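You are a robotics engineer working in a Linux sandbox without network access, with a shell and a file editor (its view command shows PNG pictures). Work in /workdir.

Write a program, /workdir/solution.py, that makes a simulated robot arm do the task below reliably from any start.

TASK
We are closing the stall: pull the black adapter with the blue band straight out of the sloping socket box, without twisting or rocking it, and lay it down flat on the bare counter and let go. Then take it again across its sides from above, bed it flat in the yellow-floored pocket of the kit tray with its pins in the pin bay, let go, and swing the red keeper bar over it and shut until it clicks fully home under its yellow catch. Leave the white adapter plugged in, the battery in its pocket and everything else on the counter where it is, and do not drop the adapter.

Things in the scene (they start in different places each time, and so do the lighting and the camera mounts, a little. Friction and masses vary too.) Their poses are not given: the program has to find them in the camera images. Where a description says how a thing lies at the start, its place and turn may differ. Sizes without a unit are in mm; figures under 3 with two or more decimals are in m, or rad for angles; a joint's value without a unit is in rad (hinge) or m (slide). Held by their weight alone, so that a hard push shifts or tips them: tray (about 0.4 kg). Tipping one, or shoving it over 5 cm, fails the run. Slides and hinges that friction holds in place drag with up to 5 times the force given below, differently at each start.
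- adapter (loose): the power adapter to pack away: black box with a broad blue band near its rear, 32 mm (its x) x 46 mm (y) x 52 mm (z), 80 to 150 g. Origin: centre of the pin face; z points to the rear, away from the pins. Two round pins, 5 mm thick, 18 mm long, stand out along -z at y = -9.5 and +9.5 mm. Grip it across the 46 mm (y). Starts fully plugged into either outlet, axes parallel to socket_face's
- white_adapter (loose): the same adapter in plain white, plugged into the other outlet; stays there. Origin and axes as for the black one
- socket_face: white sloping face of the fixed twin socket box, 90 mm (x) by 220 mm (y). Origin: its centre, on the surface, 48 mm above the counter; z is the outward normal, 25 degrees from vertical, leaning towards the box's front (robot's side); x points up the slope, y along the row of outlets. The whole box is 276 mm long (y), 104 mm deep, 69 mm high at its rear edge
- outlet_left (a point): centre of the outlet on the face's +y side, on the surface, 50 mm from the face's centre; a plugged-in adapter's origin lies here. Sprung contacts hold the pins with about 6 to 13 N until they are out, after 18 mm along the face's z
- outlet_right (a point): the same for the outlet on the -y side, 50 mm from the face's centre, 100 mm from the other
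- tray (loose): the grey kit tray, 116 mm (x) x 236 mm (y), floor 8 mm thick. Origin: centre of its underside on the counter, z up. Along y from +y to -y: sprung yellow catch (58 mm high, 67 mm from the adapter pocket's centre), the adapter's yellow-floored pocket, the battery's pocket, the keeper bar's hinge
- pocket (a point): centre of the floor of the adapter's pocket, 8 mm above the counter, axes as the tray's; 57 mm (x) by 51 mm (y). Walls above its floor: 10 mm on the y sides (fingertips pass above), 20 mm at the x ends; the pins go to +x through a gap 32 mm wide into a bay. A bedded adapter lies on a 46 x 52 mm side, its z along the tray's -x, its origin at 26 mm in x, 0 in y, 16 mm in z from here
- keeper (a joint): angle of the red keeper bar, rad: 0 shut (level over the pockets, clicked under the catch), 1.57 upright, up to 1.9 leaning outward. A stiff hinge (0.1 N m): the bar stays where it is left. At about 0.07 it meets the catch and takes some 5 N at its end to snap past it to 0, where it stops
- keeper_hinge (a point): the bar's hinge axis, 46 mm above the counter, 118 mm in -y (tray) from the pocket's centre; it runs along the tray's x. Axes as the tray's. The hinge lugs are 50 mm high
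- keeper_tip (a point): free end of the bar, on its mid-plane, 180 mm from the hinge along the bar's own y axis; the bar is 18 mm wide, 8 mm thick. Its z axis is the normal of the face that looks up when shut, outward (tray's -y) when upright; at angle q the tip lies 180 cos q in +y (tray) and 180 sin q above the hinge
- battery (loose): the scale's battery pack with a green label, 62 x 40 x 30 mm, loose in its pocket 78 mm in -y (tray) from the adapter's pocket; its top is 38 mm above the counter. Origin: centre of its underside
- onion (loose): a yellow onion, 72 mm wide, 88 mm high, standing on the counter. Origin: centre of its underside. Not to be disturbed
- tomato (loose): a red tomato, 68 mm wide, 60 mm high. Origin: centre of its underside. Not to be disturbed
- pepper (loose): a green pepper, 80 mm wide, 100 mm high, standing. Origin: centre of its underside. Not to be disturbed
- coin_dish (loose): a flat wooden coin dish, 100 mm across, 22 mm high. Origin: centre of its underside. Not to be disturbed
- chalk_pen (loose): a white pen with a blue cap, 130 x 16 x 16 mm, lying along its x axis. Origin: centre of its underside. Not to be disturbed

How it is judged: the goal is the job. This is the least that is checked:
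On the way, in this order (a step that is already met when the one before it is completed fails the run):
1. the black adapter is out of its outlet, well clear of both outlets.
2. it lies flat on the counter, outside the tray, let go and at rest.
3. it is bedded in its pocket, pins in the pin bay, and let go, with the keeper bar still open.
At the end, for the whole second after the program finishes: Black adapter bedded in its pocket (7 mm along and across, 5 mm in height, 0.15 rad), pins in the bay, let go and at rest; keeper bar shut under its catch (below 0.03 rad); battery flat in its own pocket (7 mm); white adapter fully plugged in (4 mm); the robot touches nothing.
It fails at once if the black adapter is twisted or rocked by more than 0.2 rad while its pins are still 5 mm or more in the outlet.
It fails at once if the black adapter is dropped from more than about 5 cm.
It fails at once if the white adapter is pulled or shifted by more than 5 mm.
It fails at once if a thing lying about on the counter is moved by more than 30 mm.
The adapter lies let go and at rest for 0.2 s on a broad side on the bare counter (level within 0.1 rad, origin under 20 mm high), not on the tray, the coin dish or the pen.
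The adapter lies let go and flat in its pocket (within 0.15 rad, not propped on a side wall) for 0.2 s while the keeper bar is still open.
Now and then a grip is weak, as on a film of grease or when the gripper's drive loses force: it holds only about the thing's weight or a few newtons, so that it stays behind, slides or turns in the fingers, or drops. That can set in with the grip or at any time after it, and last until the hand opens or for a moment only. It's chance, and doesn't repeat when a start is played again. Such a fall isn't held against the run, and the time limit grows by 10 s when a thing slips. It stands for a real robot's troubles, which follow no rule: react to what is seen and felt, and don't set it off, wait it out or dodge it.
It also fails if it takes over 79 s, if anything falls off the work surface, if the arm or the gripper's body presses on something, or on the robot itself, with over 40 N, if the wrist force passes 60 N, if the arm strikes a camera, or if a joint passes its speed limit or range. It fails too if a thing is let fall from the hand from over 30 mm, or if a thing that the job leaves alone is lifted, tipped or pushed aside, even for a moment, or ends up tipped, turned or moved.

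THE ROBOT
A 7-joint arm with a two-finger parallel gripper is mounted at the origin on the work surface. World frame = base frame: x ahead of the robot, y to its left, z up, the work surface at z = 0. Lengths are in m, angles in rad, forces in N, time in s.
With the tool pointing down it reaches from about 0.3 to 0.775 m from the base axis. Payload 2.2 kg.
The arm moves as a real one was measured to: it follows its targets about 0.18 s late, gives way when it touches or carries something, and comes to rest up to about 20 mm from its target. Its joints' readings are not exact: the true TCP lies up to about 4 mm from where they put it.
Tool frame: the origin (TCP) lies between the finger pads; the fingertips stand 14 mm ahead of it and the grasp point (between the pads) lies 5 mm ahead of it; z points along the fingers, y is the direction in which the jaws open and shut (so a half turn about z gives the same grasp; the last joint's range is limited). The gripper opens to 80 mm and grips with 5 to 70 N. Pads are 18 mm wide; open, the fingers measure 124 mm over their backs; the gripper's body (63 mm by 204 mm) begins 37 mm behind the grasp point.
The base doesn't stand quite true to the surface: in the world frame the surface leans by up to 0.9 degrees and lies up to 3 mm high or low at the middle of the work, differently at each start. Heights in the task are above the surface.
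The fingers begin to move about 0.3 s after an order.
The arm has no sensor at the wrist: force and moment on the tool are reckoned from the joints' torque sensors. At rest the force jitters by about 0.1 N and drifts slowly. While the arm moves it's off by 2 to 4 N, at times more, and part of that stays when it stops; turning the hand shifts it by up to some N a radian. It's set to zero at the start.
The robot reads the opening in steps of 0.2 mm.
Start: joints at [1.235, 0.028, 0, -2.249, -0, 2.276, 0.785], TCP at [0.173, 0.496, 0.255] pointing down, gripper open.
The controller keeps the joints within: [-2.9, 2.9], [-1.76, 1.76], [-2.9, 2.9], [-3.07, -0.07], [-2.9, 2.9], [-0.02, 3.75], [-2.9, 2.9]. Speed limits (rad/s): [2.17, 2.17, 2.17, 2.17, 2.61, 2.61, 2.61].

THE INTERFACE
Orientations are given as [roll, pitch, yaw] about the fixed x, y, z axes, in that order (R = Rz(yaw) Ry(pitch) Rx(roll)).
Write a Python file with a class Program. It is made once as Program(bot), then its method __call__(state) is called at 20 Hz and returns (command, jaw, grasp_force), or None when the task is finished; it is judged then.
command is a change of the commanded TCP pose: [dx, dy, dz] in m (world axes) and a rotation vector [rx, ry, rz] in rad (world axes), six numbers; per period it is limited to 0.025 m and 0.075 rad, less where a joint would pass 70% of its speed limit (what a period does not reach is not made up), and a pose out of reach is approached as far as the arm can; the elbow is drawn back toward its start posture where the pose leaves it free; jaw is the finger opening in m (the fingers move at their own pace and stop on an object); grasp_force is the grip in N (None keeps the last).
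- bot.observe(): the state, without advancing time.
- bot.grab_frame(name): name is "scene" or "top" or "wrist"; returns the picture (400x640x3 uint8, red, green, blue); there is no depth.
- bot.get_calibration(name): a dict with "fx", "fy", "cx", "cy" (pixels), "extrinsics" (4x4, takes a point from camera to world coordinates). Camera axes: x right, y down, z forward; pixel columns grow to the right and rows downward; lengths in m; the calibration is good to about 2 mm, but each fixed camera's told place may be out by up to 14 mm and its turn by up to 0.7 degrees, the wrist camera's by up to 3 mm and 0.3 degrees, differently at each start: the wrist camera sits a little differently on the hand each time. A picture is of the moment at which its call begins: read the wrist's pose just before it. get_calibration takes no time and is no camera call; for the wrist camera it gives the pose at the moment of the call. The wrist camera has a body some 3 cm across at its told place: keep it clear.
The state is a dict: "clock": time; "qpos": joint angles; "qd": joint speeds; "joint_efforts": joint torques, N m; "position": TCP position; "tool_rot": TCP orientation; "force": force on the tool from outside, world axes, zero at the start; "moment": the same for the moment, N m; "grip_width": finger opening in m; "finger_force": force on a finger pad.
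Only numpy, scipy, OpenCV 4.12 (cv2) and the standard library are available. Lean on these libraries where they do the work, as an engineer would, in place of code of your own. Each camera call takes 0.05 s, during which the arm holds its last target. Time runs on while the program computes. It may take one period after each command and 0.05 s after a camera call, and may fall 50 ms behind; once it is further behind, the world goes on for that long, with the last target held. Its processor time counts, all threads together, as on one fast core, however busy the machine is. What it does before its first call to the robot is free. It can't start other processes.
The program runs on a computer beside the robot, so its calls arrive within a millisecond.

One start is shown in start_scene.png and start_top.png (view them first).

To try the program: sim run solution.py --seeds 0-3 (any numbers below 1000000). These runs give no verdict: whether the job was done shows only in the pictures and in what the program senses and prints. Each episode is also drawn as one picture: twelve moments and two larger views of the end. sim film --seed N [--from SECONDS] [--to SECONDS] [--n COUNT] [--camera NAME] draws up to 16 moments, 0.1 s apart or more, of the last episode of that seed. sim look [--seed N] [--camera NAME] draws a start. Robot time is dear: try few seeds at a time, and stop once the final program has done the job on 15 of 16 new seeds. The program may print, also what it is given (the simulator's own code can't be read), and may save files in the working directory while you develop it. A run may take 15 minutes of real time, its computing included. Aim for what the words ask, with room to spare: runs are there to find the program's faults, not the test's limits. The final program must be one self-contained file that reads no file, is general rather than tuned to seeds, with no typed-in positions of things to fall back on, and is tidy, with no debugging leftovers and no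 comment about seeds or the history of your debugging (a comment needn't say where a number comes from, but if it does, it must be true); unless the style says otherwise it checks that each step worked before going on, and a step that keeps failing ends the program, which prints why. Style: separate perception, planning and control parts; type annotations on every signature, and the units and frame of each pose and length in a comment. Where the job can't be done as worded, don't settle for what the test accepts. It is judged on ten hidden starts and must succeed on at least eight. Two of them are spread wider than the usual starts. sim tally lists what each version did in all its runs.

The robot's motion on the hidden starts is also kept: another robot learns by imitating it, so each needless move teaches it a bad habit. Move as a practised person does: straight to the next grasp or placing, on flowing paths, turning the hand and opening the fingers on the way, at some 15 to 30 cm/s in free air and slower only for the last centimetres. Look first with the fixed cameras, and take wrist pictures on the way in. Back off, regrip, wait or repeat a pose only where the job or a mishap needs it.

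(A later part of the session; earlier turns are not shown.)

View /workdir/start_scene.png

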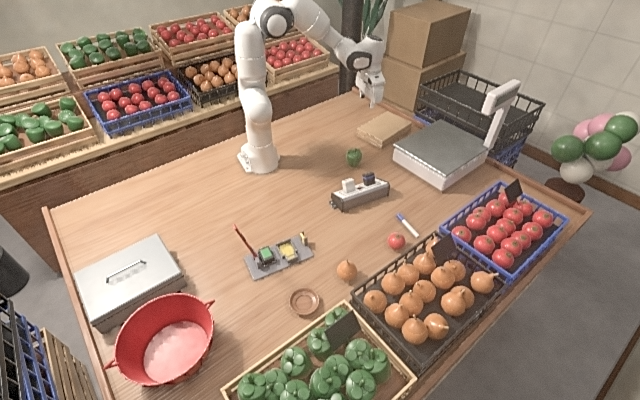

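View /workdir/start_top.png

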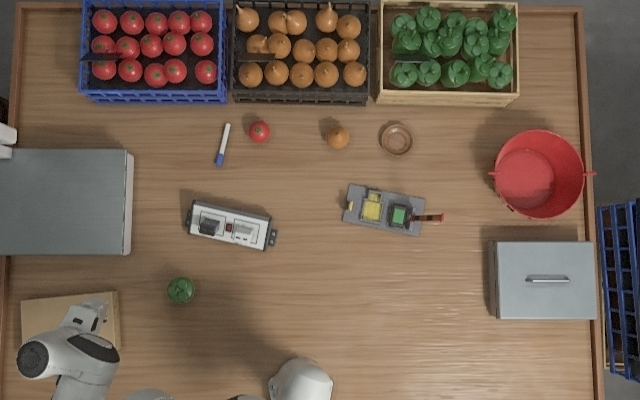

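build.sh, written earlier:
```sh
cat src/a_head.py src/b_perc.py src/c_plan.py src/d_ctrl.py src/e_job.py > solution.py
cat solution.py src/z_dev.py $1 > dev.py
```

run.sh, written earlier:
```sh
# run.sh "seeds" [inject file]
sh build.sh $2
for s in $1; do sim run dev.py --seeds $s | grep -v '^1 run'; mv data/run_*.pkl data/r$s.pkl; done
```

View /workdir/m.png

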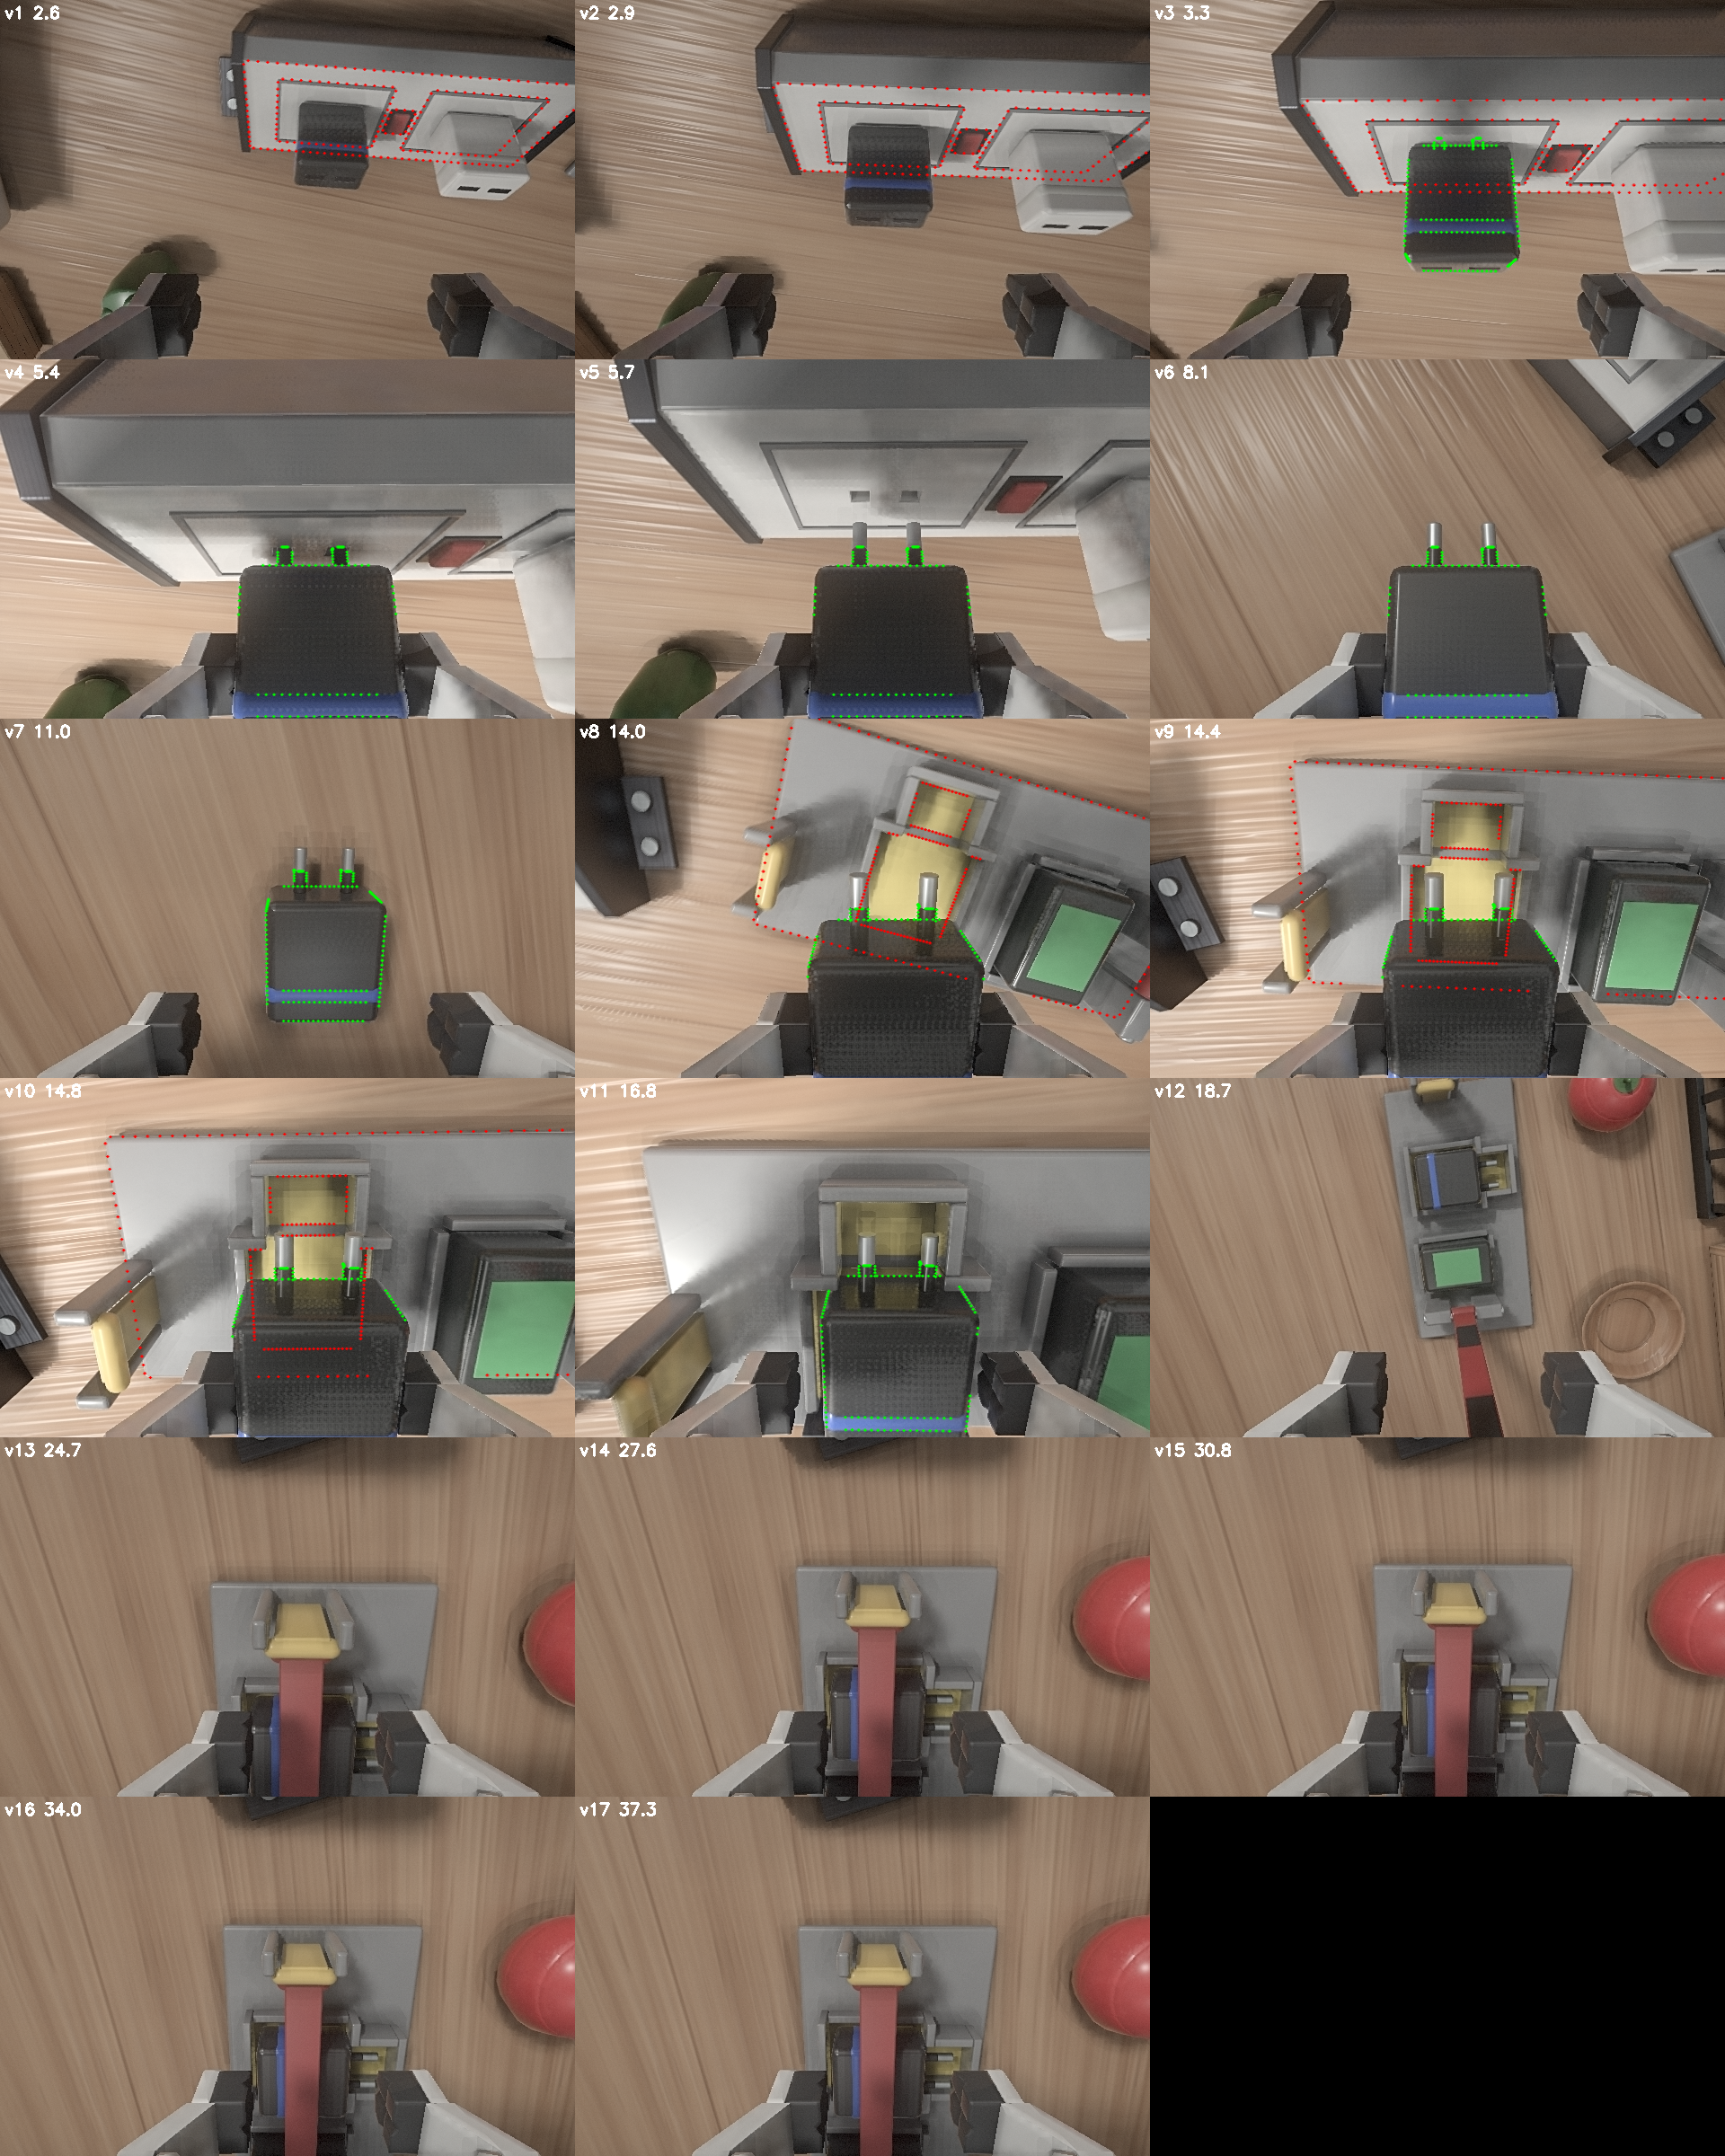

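```bash
cd /workdir; cat src/a_head.py src/b_perc.py
```

```bash
cd /workdir; cat src/c_plan.py src/d_ctrl.py
```

```bash
cd /workdir; cat src/e_job.py; cat src/z_dev.py build.sh run.sh sm.py ev.py; sim tally
```

```text
"""Unplug the black adapter, lay it on the counter, pack it in the kit tray and shut the keeper bar.

Units: m, rad, N and s; px in pictures. A Pose is a 4x4 matrix that takes points from a thing's own
frame to the world (base) frame, unless a comment names another frame. A Stance is the tool pose as
[x, y, z, yaw, tilt, roll] in the world frame: all angles zero is fingers down and the wrist camera
towards +x, and a positive tilt swings the fingertips towards the camera's side.

Parts: geometry, perception, planning, control, and the job that ties them together.
"""
from __future__ import annotations

from collections import Counter, deque
from dataclasses import dataclass
from itertools import product
from typing import Any, Callable, Generator, Iterable, Sequence

import cv2
import numpy as np
from scipy.spatial.transform import Rotation

cv2.setNumThreads(1)

Array = np.ndarray
Pose = np.ndarray
Stance = np.ndarray
Steps = Generator[None, None, Any]  # a routine that yields once per control period


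class JobError(Exception):
    """A step has failed for good; the message says why."""


# ======================================================================================
# Geometry
# ======================================================================================

def shift(x: float = 0.0, y: float = 0.0, z: float = 0.0) -> Pose:
    """Translation by x, y, z (m)."""
    pose = np.eye(4)
    pose[:3, 3] = x, y, z
    return pose


def turn(axes: str, angles: float | Sequence[float]) -> Pose:
    """Rotation by Euler angles (rad), the axes named as in scipy."""
    pose = np.eye(4)
    pose[:3, :3] = Rotation.from_euler(axes, angles).as_matrix()
    return pose


def apply(pose: Pose, points: Array) -> Array:
    """Points (m) taken from the pose's own frame to its parent frame."""
    return np.asarray(points) @ pose[:3, :3].T + pose[:3, 3]


def yaw_of(pose: Pose) -> float:
    """Heading (rad) of a frame whose y axis is about level: zero when y lies along the parent's y."""
    return float(np.arctan2(-pose[0, 1], pose[1, 1]))


def wrap(angle: float) -> float:
    """The angle (rad) brought into [-pi, pi)."""
    return (angle + np.pi) % (2 * np.pi) - np.pi


def cuboid(low: Sequence[float], high: Sequence[float]) -> Array:
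    """The eight corners (m) of an axis-aligned box."""
    return np.array(list(product(*zip(low, high))))


def difference(goal: Pose, start: Pose) -> Array:
    """Shift (m) and rotation vector (rad), in world axes, that take start to goal."""
    return np.r_[goal[:3, 3] - start[:3, 3], Rotation.from_matrix(goal[:3, :3] @ start[:3, :3].T).as_rotvec()]


def displaced(pose: Pose, step: Array) -> Pose:
    """The pose moved by a shift (m) and a rotation vector (rad), in world axes."""
    moved = shift(*(pose[:3, 3] + step[:3]))
    moved[:3, :3] = Rotation.from_rotvec(step[3:]).as_matrix() @ pose[:3, :3]
    return moved


def stance_pose(stance: Stance) -> Pose:
    """Tool pose of a stance."""
    return shift(*stance[:3]) @ turn("ZYX", [stance[3], -stance[4], stance[5] + np.pi])


def pose_stance(pose: Pose) -> Stance:
    """Stance of a tool pose, its yaw wound so that the last joint is nearest to mid-range."""
    yaw, pitch, roll = Rotation.from_matrix(pose[:3, :3]).as_euler("ZYX")
    middle = np.arctan2(pose[1, 3], pose[0, 3]) + np.pi / 4
    return np.r_[pose[:3, 3], middle + wrap(yaw - middle), -pitch, wrap(roll - np.pi)]


def steps(limit: float, step: float) -> Array:
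    """Multiples of step between -limit and limit."""
    return step * np.arange(-round(limit / step), round(limit / step) + 1)


inverse = np.linalg.inv
UP = np.array([0.0, 0.0, 1.0])

# Gripper, tool frame (m).
GRASP_DEPTH = 0.005  # z of the grasp point
TIP_DEPTH = 0.014  # z of the fingertips
TIP_THICKNESS = 0.0145  # of one fingertip along y
BODY_HALF_WIDTH = 0.102  # along y
BODY_FRONT, BODY_BACK = -0.032, -0.092  # z range of the body's full width

# Adapter frame: origin in the pin face, z to the rear (m).
ADAPTER_HALF = np.array([0.016, 0.023, 0.026])
ADAPTER_CENTRE = np.array([0.0, 0.0, 0.026])
ADAPTER_CORNERS = cuboid((-0.016, -0.023, 0.0), (0.016, 0.023, 0.052))
PIN_CORNERS = cuboid((-0.0025, -0.012, -0.018), (0.0025, 0.012, 0.0))
PIN_LENGTH = 0.018
# The adapter lying flat, in a level frame under its centre whose x points the way of the pins.
LYING = shift(0.026, 0.0, 0.016) @ turn("y", -np.pi / 2)

# Socket box: its face frame, in a level frame on the counter under the face's centre (m).
FACE_SLOPE = np.radians(25.0)
FACE = shift(z=0.048) @ turn("y", -FACE_SLOPE)
OUTLET_SPACING = 0.050  # of each outlet from the face's centre, along y

# Tray, pocket frame: origin in the middle of the adapter pocket's floor, axes as the tray's (m).
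FLOOR_HEIGHT = 0.008  # above the counter
TRAY_LOW, TRAY_HIGH = np.array([-0.046, -0.1536]), np.array([0.070, 0.0824])  # x, y of its outline
HINGE = np.array([0.0, -0.118, 0.038])
BAR_LENGTH = 0.180
BAR_HALF_THICKNESS = 0.004
CATCH_CORNERS = cuboid((-0.019, 0.062, 0.0), (0.019, 0.081, 0.050))


def bar_frame(angle: float) -> Pose:
    """The keeper bar's frame (origin on the hinge, y along the bar) in the pocket frame; angle in rad."""
    return shift(*HINGE) @ turn("x", angle)


def bar_corners(angle: float) -> Array:
    """Corners (m, pocket frame) of the keeper bar at the given angle (rad)."""
    return apply(bar_frame(angle), cuboid((-0.009, 0.0, -BAR_HALF_THICKNESS), (0.009, BAR_LENGTH, BAR_HALF_THICKNESS)))


# ======================================================================================
# Perception
# ======================================================================================

BRIGHT, BLUE, YELLOW, WARM = range(4)  # feature channels; the adapter is less WARM than wood even where it shines
RGB_TO_FEATURES = np.array([[1 / 3, 1 / 3, 1 / 3], [-1, 0, 1], [0, 1, -1], [2, 0, -1]], np.float32)


class View:
    """A picture with its pinhole camera, and a mask of what stands in front of the things sought."""

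    def __init__(self, rgb: Array, calibration: dict[str, Any], camera: Pose) -> None:
        self.rgb = rgb
        self.camera = camera  # camera frame to world
        self.focal = np.array([calibration["fx"], calibration["fy"]])  # px
        self.centre = np.array([calibration["cx"], calibration["cy"]])  # px
        self.features = cv2.GaussianBlur(cv2.transform(rgb.astype(np.float32), RGB_TO_FEATURES), (5, 5), 0.8)
        self.hidden = np.zeros(rgb.shape[:2], np.uint8)

    def project(self, points: Array) -> Array:
        """Pixels of world points (m)."""
        local = (points - self.camera[:3, 3]) @ self.camera[:3, :3]
        return local[..., :2] / np.maximum(local[..., 2:], 0.01) * self.focal + self.centre

    def back_project(self, pixel: Array, height: float) -> Array:
        """World point (m) seen at a pixel, given its world z (m)."""
        ray = self.camera[:3, :3] @ np.r_[(pixel - self.centre) / self.focal, 1.0]
        return self.camera[:3, 3] + ray * (height - self.camera[2, 3]) / ray[2]

    def masked(self, solids: Iterable[Array]) -> Array:
        """The hidden mask with convex solids added, each given by its world corners (m)."""
        mask = self.hidden.copy()
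        for corners in solids:
            hull = cv2.convexHull(np.round(self.project(corners)).astype(np.int32))
            cv2.fillConvexPoly(mask, hull, 1)
            cv2.polylines(mask, [hull], True, 1, 7)
        return mask

    def plan_view(self, frame: Pose, xs: Array, ys: Array) -> Array:
        """Float RGB picture of a frame's xy plane, rows at xs and columns at ys (m, in that frame)."""
        rows, columns = xs[1] - xs[0], ys[1] - ys[0]
        to_plane = np.array([[0, rows, xs[0]], [columns, 0, ys[0]], [0, 0, 0], [0, 0, 1]])
        intrinsics = np.array([[self.focal[0], 0, self.centre[0]], [0, self.focal[1], self.centre[1]], [0, 0, 1]])
        homography = intrinsics @ (inverse(self.camera) @ frame)[:3] @ to_plane
        return cv2.warpPerspective(self.rgb, homography, (len(ys), len(xs)), borderMode=cv2.BORDER_REPLICATE,
                                   flags=cv2.INTER_LINEAR | cv2.WARP_INVERSE_MAP).astype(np.float32)


def sample(image: Array, pixels: Array, outside: float = 0.0) -> Array:
    """Bilinear samples of an image at a two-dimensional table of pixels."""
    return cv2.remap(image, pixels.astype(np.float32), None, cv2.INTER_LINEAR, borderValue=(outside,) * 4)


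# ---- Edge models: one row per sample point, in the thing's own frame ----

EDGE = np.dtype([
    ("point", float, 3),  # m
    ("face", float, 3),  # normal of the face that the edge bounds; it must look at the camera
    ("out", float, 3),  # direction in that face, across the edge and away from the face
    ("radius", float),  # m, of a rounded edge whose axis passes through the point
    ("channel", int),
    ("sign", float),  # +1 where the channel is higher on the face than beyond the edge
    ("outline", bool),  # seen only while the direction "out" points away from the camera
])


def edge(start: Sequence[float], end: Sequence[float], face: Sequence[float], out: Sequence[float], channel: int,
         sign: float, spacing: float, outline: bool = False, radius: float = 0.0) -> Array:
    """Sample points, about spacing (m) apart, on the straight edge from start to end (m)."""
    count = max(2, round(np.linalg.norm(np.subtract(end, start)) / spacing))
    points = np.linspace(start, end, 2 * count + 1)[1::2]
    return np.array([(point, face, out, radius, channel, sign, outline) for point in points], EDGE)


def rectangle(low: Sequence[float], high: Sequence[float], z: float, channel: int, sign: float, spacing: float,
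              outline: bool = False) -> Array:
    """Edges of a rectangle in the plane at height z, from its low to its high corner (m)."""
    (x0, y0), (x1, y1) = low, high
    sides = [((x0, y0), (x0, y1), (-1, 0)), ((x1, y0), (x1, y1), (1, 0)),
             ((x0, y0), (x1, y0), (0, -1)), ((x0, y1), (x1, y1), (0, 1))]
    return np.concatenate([edge((*a, z), (*b, z), UP, (*out, 0), channel, sign, spacing, outline)
                           for a, b, out in sides])


def outlet_edges() -> Array:
    """The grey frames of the outlets and the switch's bezel, in the face frame."""
    parts = [rectangle((-0.013, -0.0085), (0.013, 0.0085), 0.0005, BRIGHT, -1, 0.006)]
    for y in (-OUTLET_SPACING, OUTLET_SPACING):
        parts.append(rectangle((-0.0328, y - 0.0384), (0.0328, y + 0.0384), 0.0003, BRIGHT, -1, 0.006))
    return np.concatenate(parts)


def adapter_edges(spacing: float) -> Array:
    """The dark body's outline and the borders of the blue band, in the adapter frame."""
    radius = 0.0058  # a rounding with the same outline as the body's chamfers
    core = ADAPTER_HALF - radius
    directions = [sign * axis for axis in np.eye(3) for sign in (-1, 1)]
    parts = []
    for face, out in product(directions, directions):
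        if face @ out != 0:
            continue
        along = np.cross(face, out) * core
        middle = ADAPTER_CENTRE + (face + out) * core
        parts.append(edge(middle - along, middle + along, face, out, WARM, -1, spacing, True, radius))
        if out[2] != 0:
            middle = face * ADAPTER_HALF + UP * (0.0384 + 0.0025 * out[2])
            parts.append(edge(middle - along, middle + along, face, out, BLUE, 1, spacing))
    return np.concatenate(parts)


def pin_edges() -> Array:
    """The outlines of the pins' black sleeves, and where the bare metal starts, in the adapter frame."""
    radius, sleeve = 0.0025, -0.009
    directions = [sign * axis for axis in np.eye(3)[:2] for sign in (-1, 1)]
    parts = []
    for y, face, out in product((-0.0095, 0.0095), directions, directions):
        if face @ out == 0:
            parts.append(edge((0, y, sleeve + 0.0005), (0, y, -0.004), face, out, WARM, -1, 0.0012, True, radius))
            rim = np.array([0, y, sleeve]) + face * radius
            parts.append(edge(rim, rim + 0.0012 * out, face, -UP, BRIGHT, -1, 0.0004))
    return np.concatenate(parts)


def tray_edges() -> Array:
    """The tray's outline and the borders of the yellow floor, or of the walls that hide them (pocket frame)."""
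    x, y, gap, sill, bay = 0.0285, 0.0255, 0.016, 0.0334, 0.0554
    parts = [rectangle(TRAY_LOW, TRAY_HIGH, -0.002, BLUE, 1, 0.005),
             edge((x, -0.012, 0), (x, 0.012, 0), UP, (1, 0, 0), YELLOW, 1, 0.002),
             edge((sill, -0.012, 0), (sill, 0.012, 0), UP, (-1, 0, 0), YELLOW, 1, 0.002)]
    walls = [((-x, -0.022), (-x, 0.022), (-1, 0), 0.020), ((bay, -0.013), (bay, 0.013), (1, 0), 0.020)]
    for side in (-1, 1):
        walls += [((-0.024, side * y), (0.020, side * y), (0, side), 0.010),
                  ((x, side * 0.018), (x, side * 0.024), (1, 0), 0.020),
                  ((0.038, side * gap), (0.050, side * gap), (0, side), 0.020)]
    for a, b, (out_x, out_y), height in walls:
        parts.append(edge((*a, 0), (*b, 0), UP, (out_x, out_y, 0), YELLOW, 1, 0.002, True))
        parts.append(edge((*a, height), (*b, height), UP, (-out_x, -out_y, 0), YELLOW, -1, 0.002, True))
    return np.concatenate(parts)


def finger_edges(opening: float) -> Array:
    """The black pads' front faces against the white fingers and the counter, tool frame; opening in m."""
    x, z = 0.0083, 0.0100  # the pad's front face, and the chamfer at which it ends
    parts = []
    for side in (-1, 1):
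        inner, outer = side * (opening / 2 + 0.002), side * (opening / 2 + 0.0092)
        parts.append(edge((x, outer, -0.003), (x, outer, 0.008), (1, 0, 0), (0, side, 0), BRIGHT, -1, 0.0007))
        parts.append(edge((x, inner, z), (x, outer, z), (1, 0, 0), UP, BRIGHT, -1, 0.0007))
    return np.concatenate(parts)


def finger_solids(tool: Pose, opening: float) -> list[Array]:
    """World corners (m) of the two fingers."""
    solids = []
    for side in (-1, 1):
        pad = side * (opening / 2 - 0.001)
        tip = cuboid((-0.009, pad, -0.004), (0.009, pad + side * 0.015, TIP_DEPTH))
        root = cuboid((-0.012, pad, -0.035), (0.012, pad + side * 0.027, -0.025))
        solids.append(apply(tool, np.vstack([tip, root])))
    return solids


FACE_EDGES = rectangle((-0.045, -0.110), (0.045, 0.110), 0.0, BRIGHT, 1, 0.006)
SOCKET_EDGES = np.concatenate([FACE_EDGES, outlet_edges()])
TRAY_EDGES = tray_edges()
BODY_EDGES = adapter_edges(0.002)
ADAPTER_EDGES = np.concatenate([BODY_EDGES, pin_edges()])
TOP_EDGES = ADAPTER_EDGES[ADAPTER_EDGES["point"][:, 0] >= 0]  # those above the pocket's walls
COARSE_ADAPTER_EDGES = adapter_edges(0.009)


# ---- Fitting edge models to a view ----

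@dataclass
class Fit:
    """Result of fitting a model."""
    pose: Pose
    support: float  # share of the model's visible edge points that were found in the picture
    count: int  # number of those found


def lay_out(view: View, edges: Array, poses: Array) -> tuple[Array, Array, Array, Array]:
    """For each pose and edge point: its pixel, the outward normal in the picture, whether it faces the camera,
< truncated lines 326-342 >
...rray, poses: Array, span: float, hidden: Array) -> Array:
    """Score of each pose: how well the colours span px either side of its edges fit the model."""
    pixels, normals, visible, _ = lay_out(view, edges, poses)
    visible &= sample(hidden, pixels, 1) == 0
    step = sample(view.features, pixels - span * normals) - sample(view.features, pixels + span * normals)
    step = step[:, np.arange(len(edges)), edges["channel"]] * edges["sign"]
    return (np.tanh(step / 25) * visible).sum(1) / np.sqrt(visible.sum(1) + 10)


def refine(view: View, edges: Array, guess: Pose, doubt: Sequence[float], reach: int, hidden: Array) -> Fit:
    """Robust fit of an edge model that starts within reach px of its place in the picture.

    doubt is the guess's standard deviation along (m) and about (rad) its own x, y and z.
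    """
    prior = np.diag(1 / np.square(doubt))
    index = np.arange(len(edges))
    pose, moved = guess, np.zeros(6)
    for span in (reach, reach, max(3, reach // 2), 3, 3):
        pixels, normals, visible, motion = (part[0] for part in lay_out(view, edges, pose[None]))
        offsets = np.arange(-span - 2, span + 3.0)
        scan = pixels[:, None] + normals[:, None] * offsets[:, None]
        visible &= ~sample(hidden, scan[:, span - 1:span + 6], 1).any(1)
        profile = sample(view.features, scan)[index, :, edges["channel"]] * edges["sign"][:, None]
        slope = (profile[:, :-2] - profile[:, 2:]) / 2
        peak = 1 + np.argmax(slope[:, 1:-1] * np.exp(-0.5 * (offsets[2:-2] / span) ** 2), axis=1)
        before, top, after = (slope[index, peak + k] for k in (-1, 0, 1))
        found = visible & (top > 3.0) & (top >= before) & (top >= after)
        miss = offsets[peak + 1] + 0.5 * (after - before) / np.maximum(2 * top - before - after, 1e-3)
        jacobian = np.hstack([motion, np.cross(edges["point"], motion)])[found]
        step = np.zeros(6)
        for scale in (span, span / 2, span / 4):
            weight = 0.5 / (1 + ((miss[found] - jacobian @ step) / scale) ** 2)
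            step = np.linalg.solve(jacobian.T * weight @ jacobian + prior,
                                   jacobian.T @ (weight * miss[found]) - prior @ moved)
        moved += step
        pose = pose @ displaced(np.eye(4), step)
    count = int((np.abs(miss[found] - jacobian @ step) < 1.5).sum())
    return Fit(pose, count / max(int(visible.sum()), 1), count)


def slide_search(view: View, edges: Array, guess: Pose, radius: float, hidden: Array) -> Pose:
    """The best of the guess's level shifts of up to radius (m) in world x and y."""
    poses = np.repeat(guess[None], len(steps(radius, 0.004)) ** 2, axis=0)
    poses[:, :2, 3] += list(product(steps(radius, 0.004), repeat=2))
    span = 0.0035 * view.focal[0] / np.linalg.norm(guess[:3, 3] - view.camera[:3, 3])
    return poses[np.argmax(contrast(view, edges, poses, span, hidden))]


def calibrate_hand_camera(view: View, tool: Pose, opening: float) -> Pose:
    """The wrist camera's pose in the tool frame, its place corrected by where it sees the fingers."""
    fit = refine(view, finger_edges(opening), tool, (0.003,) * 3 + (1e-4,) * 3, 14, view.hidden)
    return inverse(fit.pose if fit.support > 0.6 else tool) @ view.camera


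# ---- The survey with the top camera ----

CELL = 0.004  # m, side of a cell of the plan views
COUNTER_XS = np.arange(0.16, 0.86, CELL)  # m, world: the part of the counter within the arm's reach
COUNTER_YS = np.arange(-0.60, 0.60, CELL)
LOW_CLUTTER, TALL_CLUTTER = 0.025, 0.105  # m
Patch = tuple[float, float, float, float, tuple[int, int, int]]  # x from, x to, y from, y to (m), RGB

TRAY_PATCHES: list[Patch] = [
    (TRAY_LOW[0], TRAY_HIGH[0], TRAY_LOW[1], TRAY_HIGH[1], (125, 125, 125)),
    (-0.028, 0.028, -0.025, 0.025, (190, 180, 90)), (0.032, 0.055, -0.016, 0.016, (160, 150, 75)),
    (-0.031, 0.031, -0.102, -0.058, (50, 50, 50)), (-0.022, 0.022, -0.095, -0.065, (90, 165, 100)),
    (-0.012, 0.012, 0.063, 0.074, (190, 180, 90))]


def socket_patches(side: int) -> list[Patch]:
    """Plan of the socket box about its face's centre, the black adapter on the given side (+1 is +y)."""
    y = side * OUTLET_SPACING
    return [(-0.046, 0.058, -0.118, 0.118, (70, 70, 70)), (-0.041, 0.041, -0.109, 0.109, (220, 220, 215)),
            (-0.010, 0.010, -0.007, 0.007, (190, 80, 80)), (-0.034, 0.014, y - 0.023, y + 0.023, (60, 60, 68))]


def opponent_colours(rgb: Array) -> Array:
    """Brightness, weighted down as it varies with the light, and two colour differences."""
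    return cv2.transform(rgb, np.array([[0.15, 0.15, 0.15], [1, -1, 0], [0, 1, -1]], np.float32))


def match_plans(view: View, plans: list[list[Patch]], height: float) -> tuple[int, Pose, float]:
    """Which plan shows best in the plane at world z = height (m), its frame on the counter, and the correlation."""
    middle = shift(COUNTER_XS.mean(), 0.0, height)
    xs, ys = np.arange(-0.33, 0.33, CELL), np.arange(-0.56, 0.56, CELL)
    wood = np.median(view.plan_view(middle, xs, ys)[::4, ::4], axis=(0, 1))
    origin = np.array(plans[0][0][:4:2]) - 0.016
    fine = CELL / 4
    shape = 4 * np.round((np.array(plans[0][0][1:4:2]) + 0.016 - origin) / CELL).astype(int)
    templates = []
    for plan in plans:
        canvas = np.full((*shape, 3), wood, np.float32)
        for x0, x1, y0, y1, colour in plan:
            (top, left), (bottom, right) = np.round(([(x0, y0), (x1, y1)] - origin) / fine).astype(int)
            canvas[top:bottom, left:right] = colour
        templates.append(opponent_colours(cv2.resize(canvas, None, fx=0.25, fy=0.25, interpolation=cv2.INTER_AREA)))

    def match(yaw: float) -> tuple[float, float, int, Pose]:
        frame = middle @ turn("z", yaw)
        image = opponent_colours(view.plan_view(frame, xs, ys))
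        peaks = [cv2.minMaxLoc(cv2.matchTemplate(image, each, cv2.TM_CCOEFF_NORMED))[1::2] for each in templates]
        which = int(np.argmax([peak[0] for peak in peaks]))
        score, (column, row) = peaks[which]
        return score, yaw, which, frame @ shift(*(np.array([xs[row], ys[column]]) - CELL / 2 - origin), -height)

    best = max((match(yaw) for yaw in np.arange(-1.0, 1.01, 0.2)), key=lambda result: result[0])
    for step in (0.08, 0.04):
        best = max(best, match(best[1] - step), match(best[1] + step), key=lambda result: result[0])
    return best[2], best[3], best[0]


def keeper_angle(view: View, pocket: Pose, angles: Array) -> float:
    """That of the angles (rad) at which the keeper bar's outline holds the most red and the least else."""
    rgb = view.rgb.astype(np.float32)
    red = np.clip(((rgb[..., 0] - rgb[..., 1]) - 1.5 * np.abs(rgb[..., 1] - rgb[..., 2]) - 8) / 20, -0.3, 1)
    red[view.hidden > 0] = 0
    scores = []
    for angle in angles:
        mask = np.zeros_like(view.hidden)
        hull = cv2.convexHull(np.round(16 * view.project(apply(pocket, bar_corners(angle)))).astype(np.int32))
        cv2.fillConvexPoly(mask, hull, 1, shift=4)
        scores.append(red[mask > 0].sum())
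    return float(angles[np.argmax(scores)])


def clutter_map(view: View) -> Array:
    """Height (m) to allow for on the counter's grid: tall where the colour is not the wood's, low where
    there are only sharp edges (the wooden dish, hard shadows)."""
    plan = cv2.GaussianBlur(view.plan_view(shift(z=0.03), COUNTER_XS, COUNTER_YS), (3, 3), 0.7) + 10
    colour = plan / plan.sum(2, keepdims=True)
    odd = np.linalg.norm(colour - np.median(colour[::4, ::4], axis=(0, 1)), axis=2) > 0.055
    shade = np.log(plan.sum(2))
    sharp = cv2.morphologyEx(shade, cv2.MORPH_GRADIENT, np.ones((3, 3), np.uint8)) > 0.2
    sharp |= np.abs(cv2.Sobel(shade, -1, 1, 0, scale=0.25)) > 0.07  # along the grain, wood hardly changes
    tall = cv2.morphologyEx(odd.astype(np.uint8), cv2.MORPH_OPEN, np.ones((5, 5), np.uint8))
    low = cv2.morphologyEx((odd | sharp).astype(np.uint8), cv2.MORPH_CLOSE, np.ones((11, 11), np.uint8))
    low = cv2.morphologyEx(low, cv2.MORPH_OPEN, np.ones((3, 3), np.uint8))
    return np.maximum(cv2.dilate(tall, None) * TALL_CLUTTER, low * LOW_CLUTTER)


@dataclass
class Scene:
    """What is known of the counter; poses in the world frame."""
    face: Pose  # of the socket box
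    side: int  # +1 if the black adapter starts in the outlet on the +y side, else -1
    pocket: Pose
    keeper: float  # rad
    clutter: Array  # m, heights on the grid COUNTER_XS by COUNTER_YS
    socket_seen: bool = False  # by the wrist camera
    tray_seen: bool = False

    def outlet(self, side: int) -> Pose:
        """Pose of an adapter that is plugged in on the given side."""
        return self.face @ shift(y=side * OUTLET_SPACING)


def survey(view: View) -> Scene:
    """Find the socket box, the tray, the keeper bar and the clutter in a picture from the top camera."""
    which, box, box_score = match_plans(view, [socket_patches(-1), socket_patches(1)], FACE[2, 3])
    _, tray, tray_score = match_plans(view, [TRAY_PATCHES], FLOOR_HEIGHT)
    if min(box_score, tray_score) < 0.45:
        raise JobError("the top camera does not show both the socket box and the tray")
    level = (0.004, 0.004, 1e-4, 1e-4, 1e-4, 0.05)
    pocket = refine(view, TRAY_EDGES, tray @ shift(z=FLOOR_HEIGHT), level, 3, view.hidden).pose
    keeper = keeper_angle(view, pocket, np.arange(1.2, 2.0, 0.015))
    return Scene(box @ FACE, 2 * which - 1, pocket, keeper, clutter_map(view))


# ---- Close looks with the wrist camera ----

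def update_socket(view: View, scene: Scene) -> bool:
    """Measure the socket box. The first time, the top camera's error is taken out of the rest of the scene too."""
    guess = scene.face
    if not scene.socket_seen:
        black = COARSE_ADAPTER_EDGES.copy()
        black["point"][:, 1] += scene.side * OUTLET_SPACING
        guess = slide_search(view, np.concatenate([FACE_EDGES[::2], black]), guess, 0.04, view.hidden)
    hidden = view.masked(apply(guess @ shift(y=side * OUTLET_SPACING), ADAPTER_CORNERS) for side in (-1, 1))
    fit = refine(view, SOCKET_EDGES, guess, (0.004, 0.004, 0.004, 0.012, 0.012, 0.03), 8, hidden)
    if fit.support < 0.6 or fit.count < 40:
        return False
    if not scene.socket_seen:
        error = fit.pose[:3, 3] - scene.face[:3, 3]
        scene.pocket = shift(*error) @ scene.pocket
        scene.clutter = np.roll(scene.clutter, np.round(error[:2] / CELL).astype(int), (0, 1))
    scene.face, scene.socket_seen = fit.pose, True
    return True


def update_tray(view: View, scene: Scene, adapter: Pose) -> bool:
    """Measure the tray's pocket, past the adapter at the given pose."""
    guess = scene.pocket
    solids = [apply(adapter, ADAPTER_CORNERS), apply(adapter, PIN_CORNERS)]
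    if not scene.tray_seen:
        guess = slide_search(view, TRAY_EDGES[::2], guess, 0.02, view.masked(solids))
    hidden = view.masked(solids + [apply(guess, CATCH_CORNERS), apply(guess, bar_corners(scene.keeper))])
    doubt = (0.003, 0.003, 0.001 if scene.tray_seen else 0.004, 0.006, 0.006, 0.02)
    fit = refine(view, TRAY_EDGES, guess, doubt, 8, hidden)
    if fit.support < 0.55 or fit.count < 45:
        return False
    scene.pocket, scene.tray_seen = fit.pose, True
    return True


def best_adapter(view: View, poses: Array, doubt: Sequence[float], keep: int = 1, edges: Array = ADAPTER_EDGES) -> Fit:
    """The best fit of the adapter from the most promising few (keep) of some candidate poses."""
    span = 0.0025 * view.focal[0] / np.linalg.norm(apply(poses[0], ADAPTER_CENTRE) - view.camera[:3, 3])
    scores = contrast(view, COARSE_ADAPTER_EDGES, poses, span, view.hidden)
    fits = [refine(view, edges, poses[i], doubt, round(span) + 2, view.hidden) for i in np.argsort(-scores)[:keep]]
    return max(fits, key=lambda fit: fit.support)


def variations(slides: Iterable[Sequence[float]], axis: str, angles: Iterable[float]) -> Array:
    """Moves of the adapter in its own frame: each slide (m) with each turn (rad) about an axis through its centre."""
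    turns = [shift(*ADAPTER_CENTRE) @ turn(axis, angle) @ shift(*-ADAPTER_CENTRE) for angle in angles]
    return np.array([shift(*slide) @ each for slide in slides for each in turns])


NEAR_SLIPS = variations(product(steps(0.008, 0.004), [0], steps(0.008, 0.004)), "y", steps(0.15, 0.15))
FAR_SLIPS = variations(product(steps(0.028, 0.004), [0], steps(0.028, 0.004)), "y", steps(1.5, 0.19))
NEAR_SHIFTS = variations(product([0], steps(0.012, 0.004), steps(0.012, 0.004)), "x", steps(0.15, 0.15))
PULLS = variations(product([0], [0], np.arange(0, 0.024, 0.002)), "y", [0])
ADAPTER_FOUND = 0.6  # least support of a fit that counts


def held_adapter(view: View, expected: Pose) -> Fit:
    """The adapter between the fingers, where it can only have slid along the pads and turned on them."""
    doubt = (0.003, 0.0005, 0.003, 0.004, 0.05, 0.004)
    fit = best_adapter(view, expected @ NEAR_SLIPS, doubt, 2)
    if fit.support > ADAPTER_FOUND + 0.05:
        return fit
    return max(fit, best_adapter(view, expected @ FAR_SLIPS, doubt, 4), key=lambda each: each.support)


def resting_adapter(view: View, expected: Pose, edges: Array = ADAPTER_EDGES) -> Fit:
    """The adapter lying near an expected pose."""
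    return best_adapter(view, expected @ NEAR_SHIFTS, (0.003, 0.004, 0.004, 0.1, 0.04, 0.04), 2, edges)


def plugged_adapter(view: View, outlet: Pose) -> Fit:
    """The adapter wholly or partly plugged into an outlet."""
    return best_adapter(view, outlet @ PULLS, (0.001, 0.001, 0.004, 0.02, 0.02, 0.01), edges=BODY_EDGES)


def stray_adapter(view: View, ground: float) -> Fit:
    """The adapter anywhere in the view, on any side; ground is the counter's world z (m)."""
    size = 0.04 * view.focal[0] / (view.camera[2, 3] - ground)  # px
    dark = ((view.rgb[..., :2].max(2) < 0.6 * np.median(view.rgb[::4, ::4, 0])) | (view.features[..., BLUE] > 20))
    blobs = cv2.GaussianBlur((dark & (view.hidden == 0)).astype(np.float32), (0, 0), size / 3)
    blobs -= cv2.blur(blobs, (round(3 * size),) * 2)
    centred = shift(*-ADAPTER_CENTRE)
    rests = [shift(z=ADAPTER_HALF[0]) @ turn("y", -np.pi / 2) @ centred,
             shift(z=ADAPTER_HALF[1]) @ turn("x", np.pi / 2) @ centred,
             shift(z=ADAPTER_HALF[2]) @ turn("x", np.pi) @ centred]
    headings = np.array([turn("z", yaw) for yaw in np.arange(0, 2 * np.pi, np.pi / 12)])
    places = np.array([shift(x, y) for x, y in product(steps(0.012, 0.004), repeat=2)])
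    fits = []
    for _ in range(4):
        pixel = cv2.minMaxLoc(blobs)[3]
        cv2.circle(blobs, pixel, round(0.6 * size), 0, -1)
        x, y, _ = view.back_project(np.array(pixel), ground + 0.025)
        for rest in rests:
            poses = (shift(x, y, ground) @ places[:, None] @ headings @ rest).reshape(-1, 4, 4)
            fits.append(best_adapter(view, poses, (0.01,) * 3 + (0.15,) * 3, 2))
        if max(fit.support for fit in fits) > 0.85:
            break
    return max(fits, key=lambda fit: fit.support)
```

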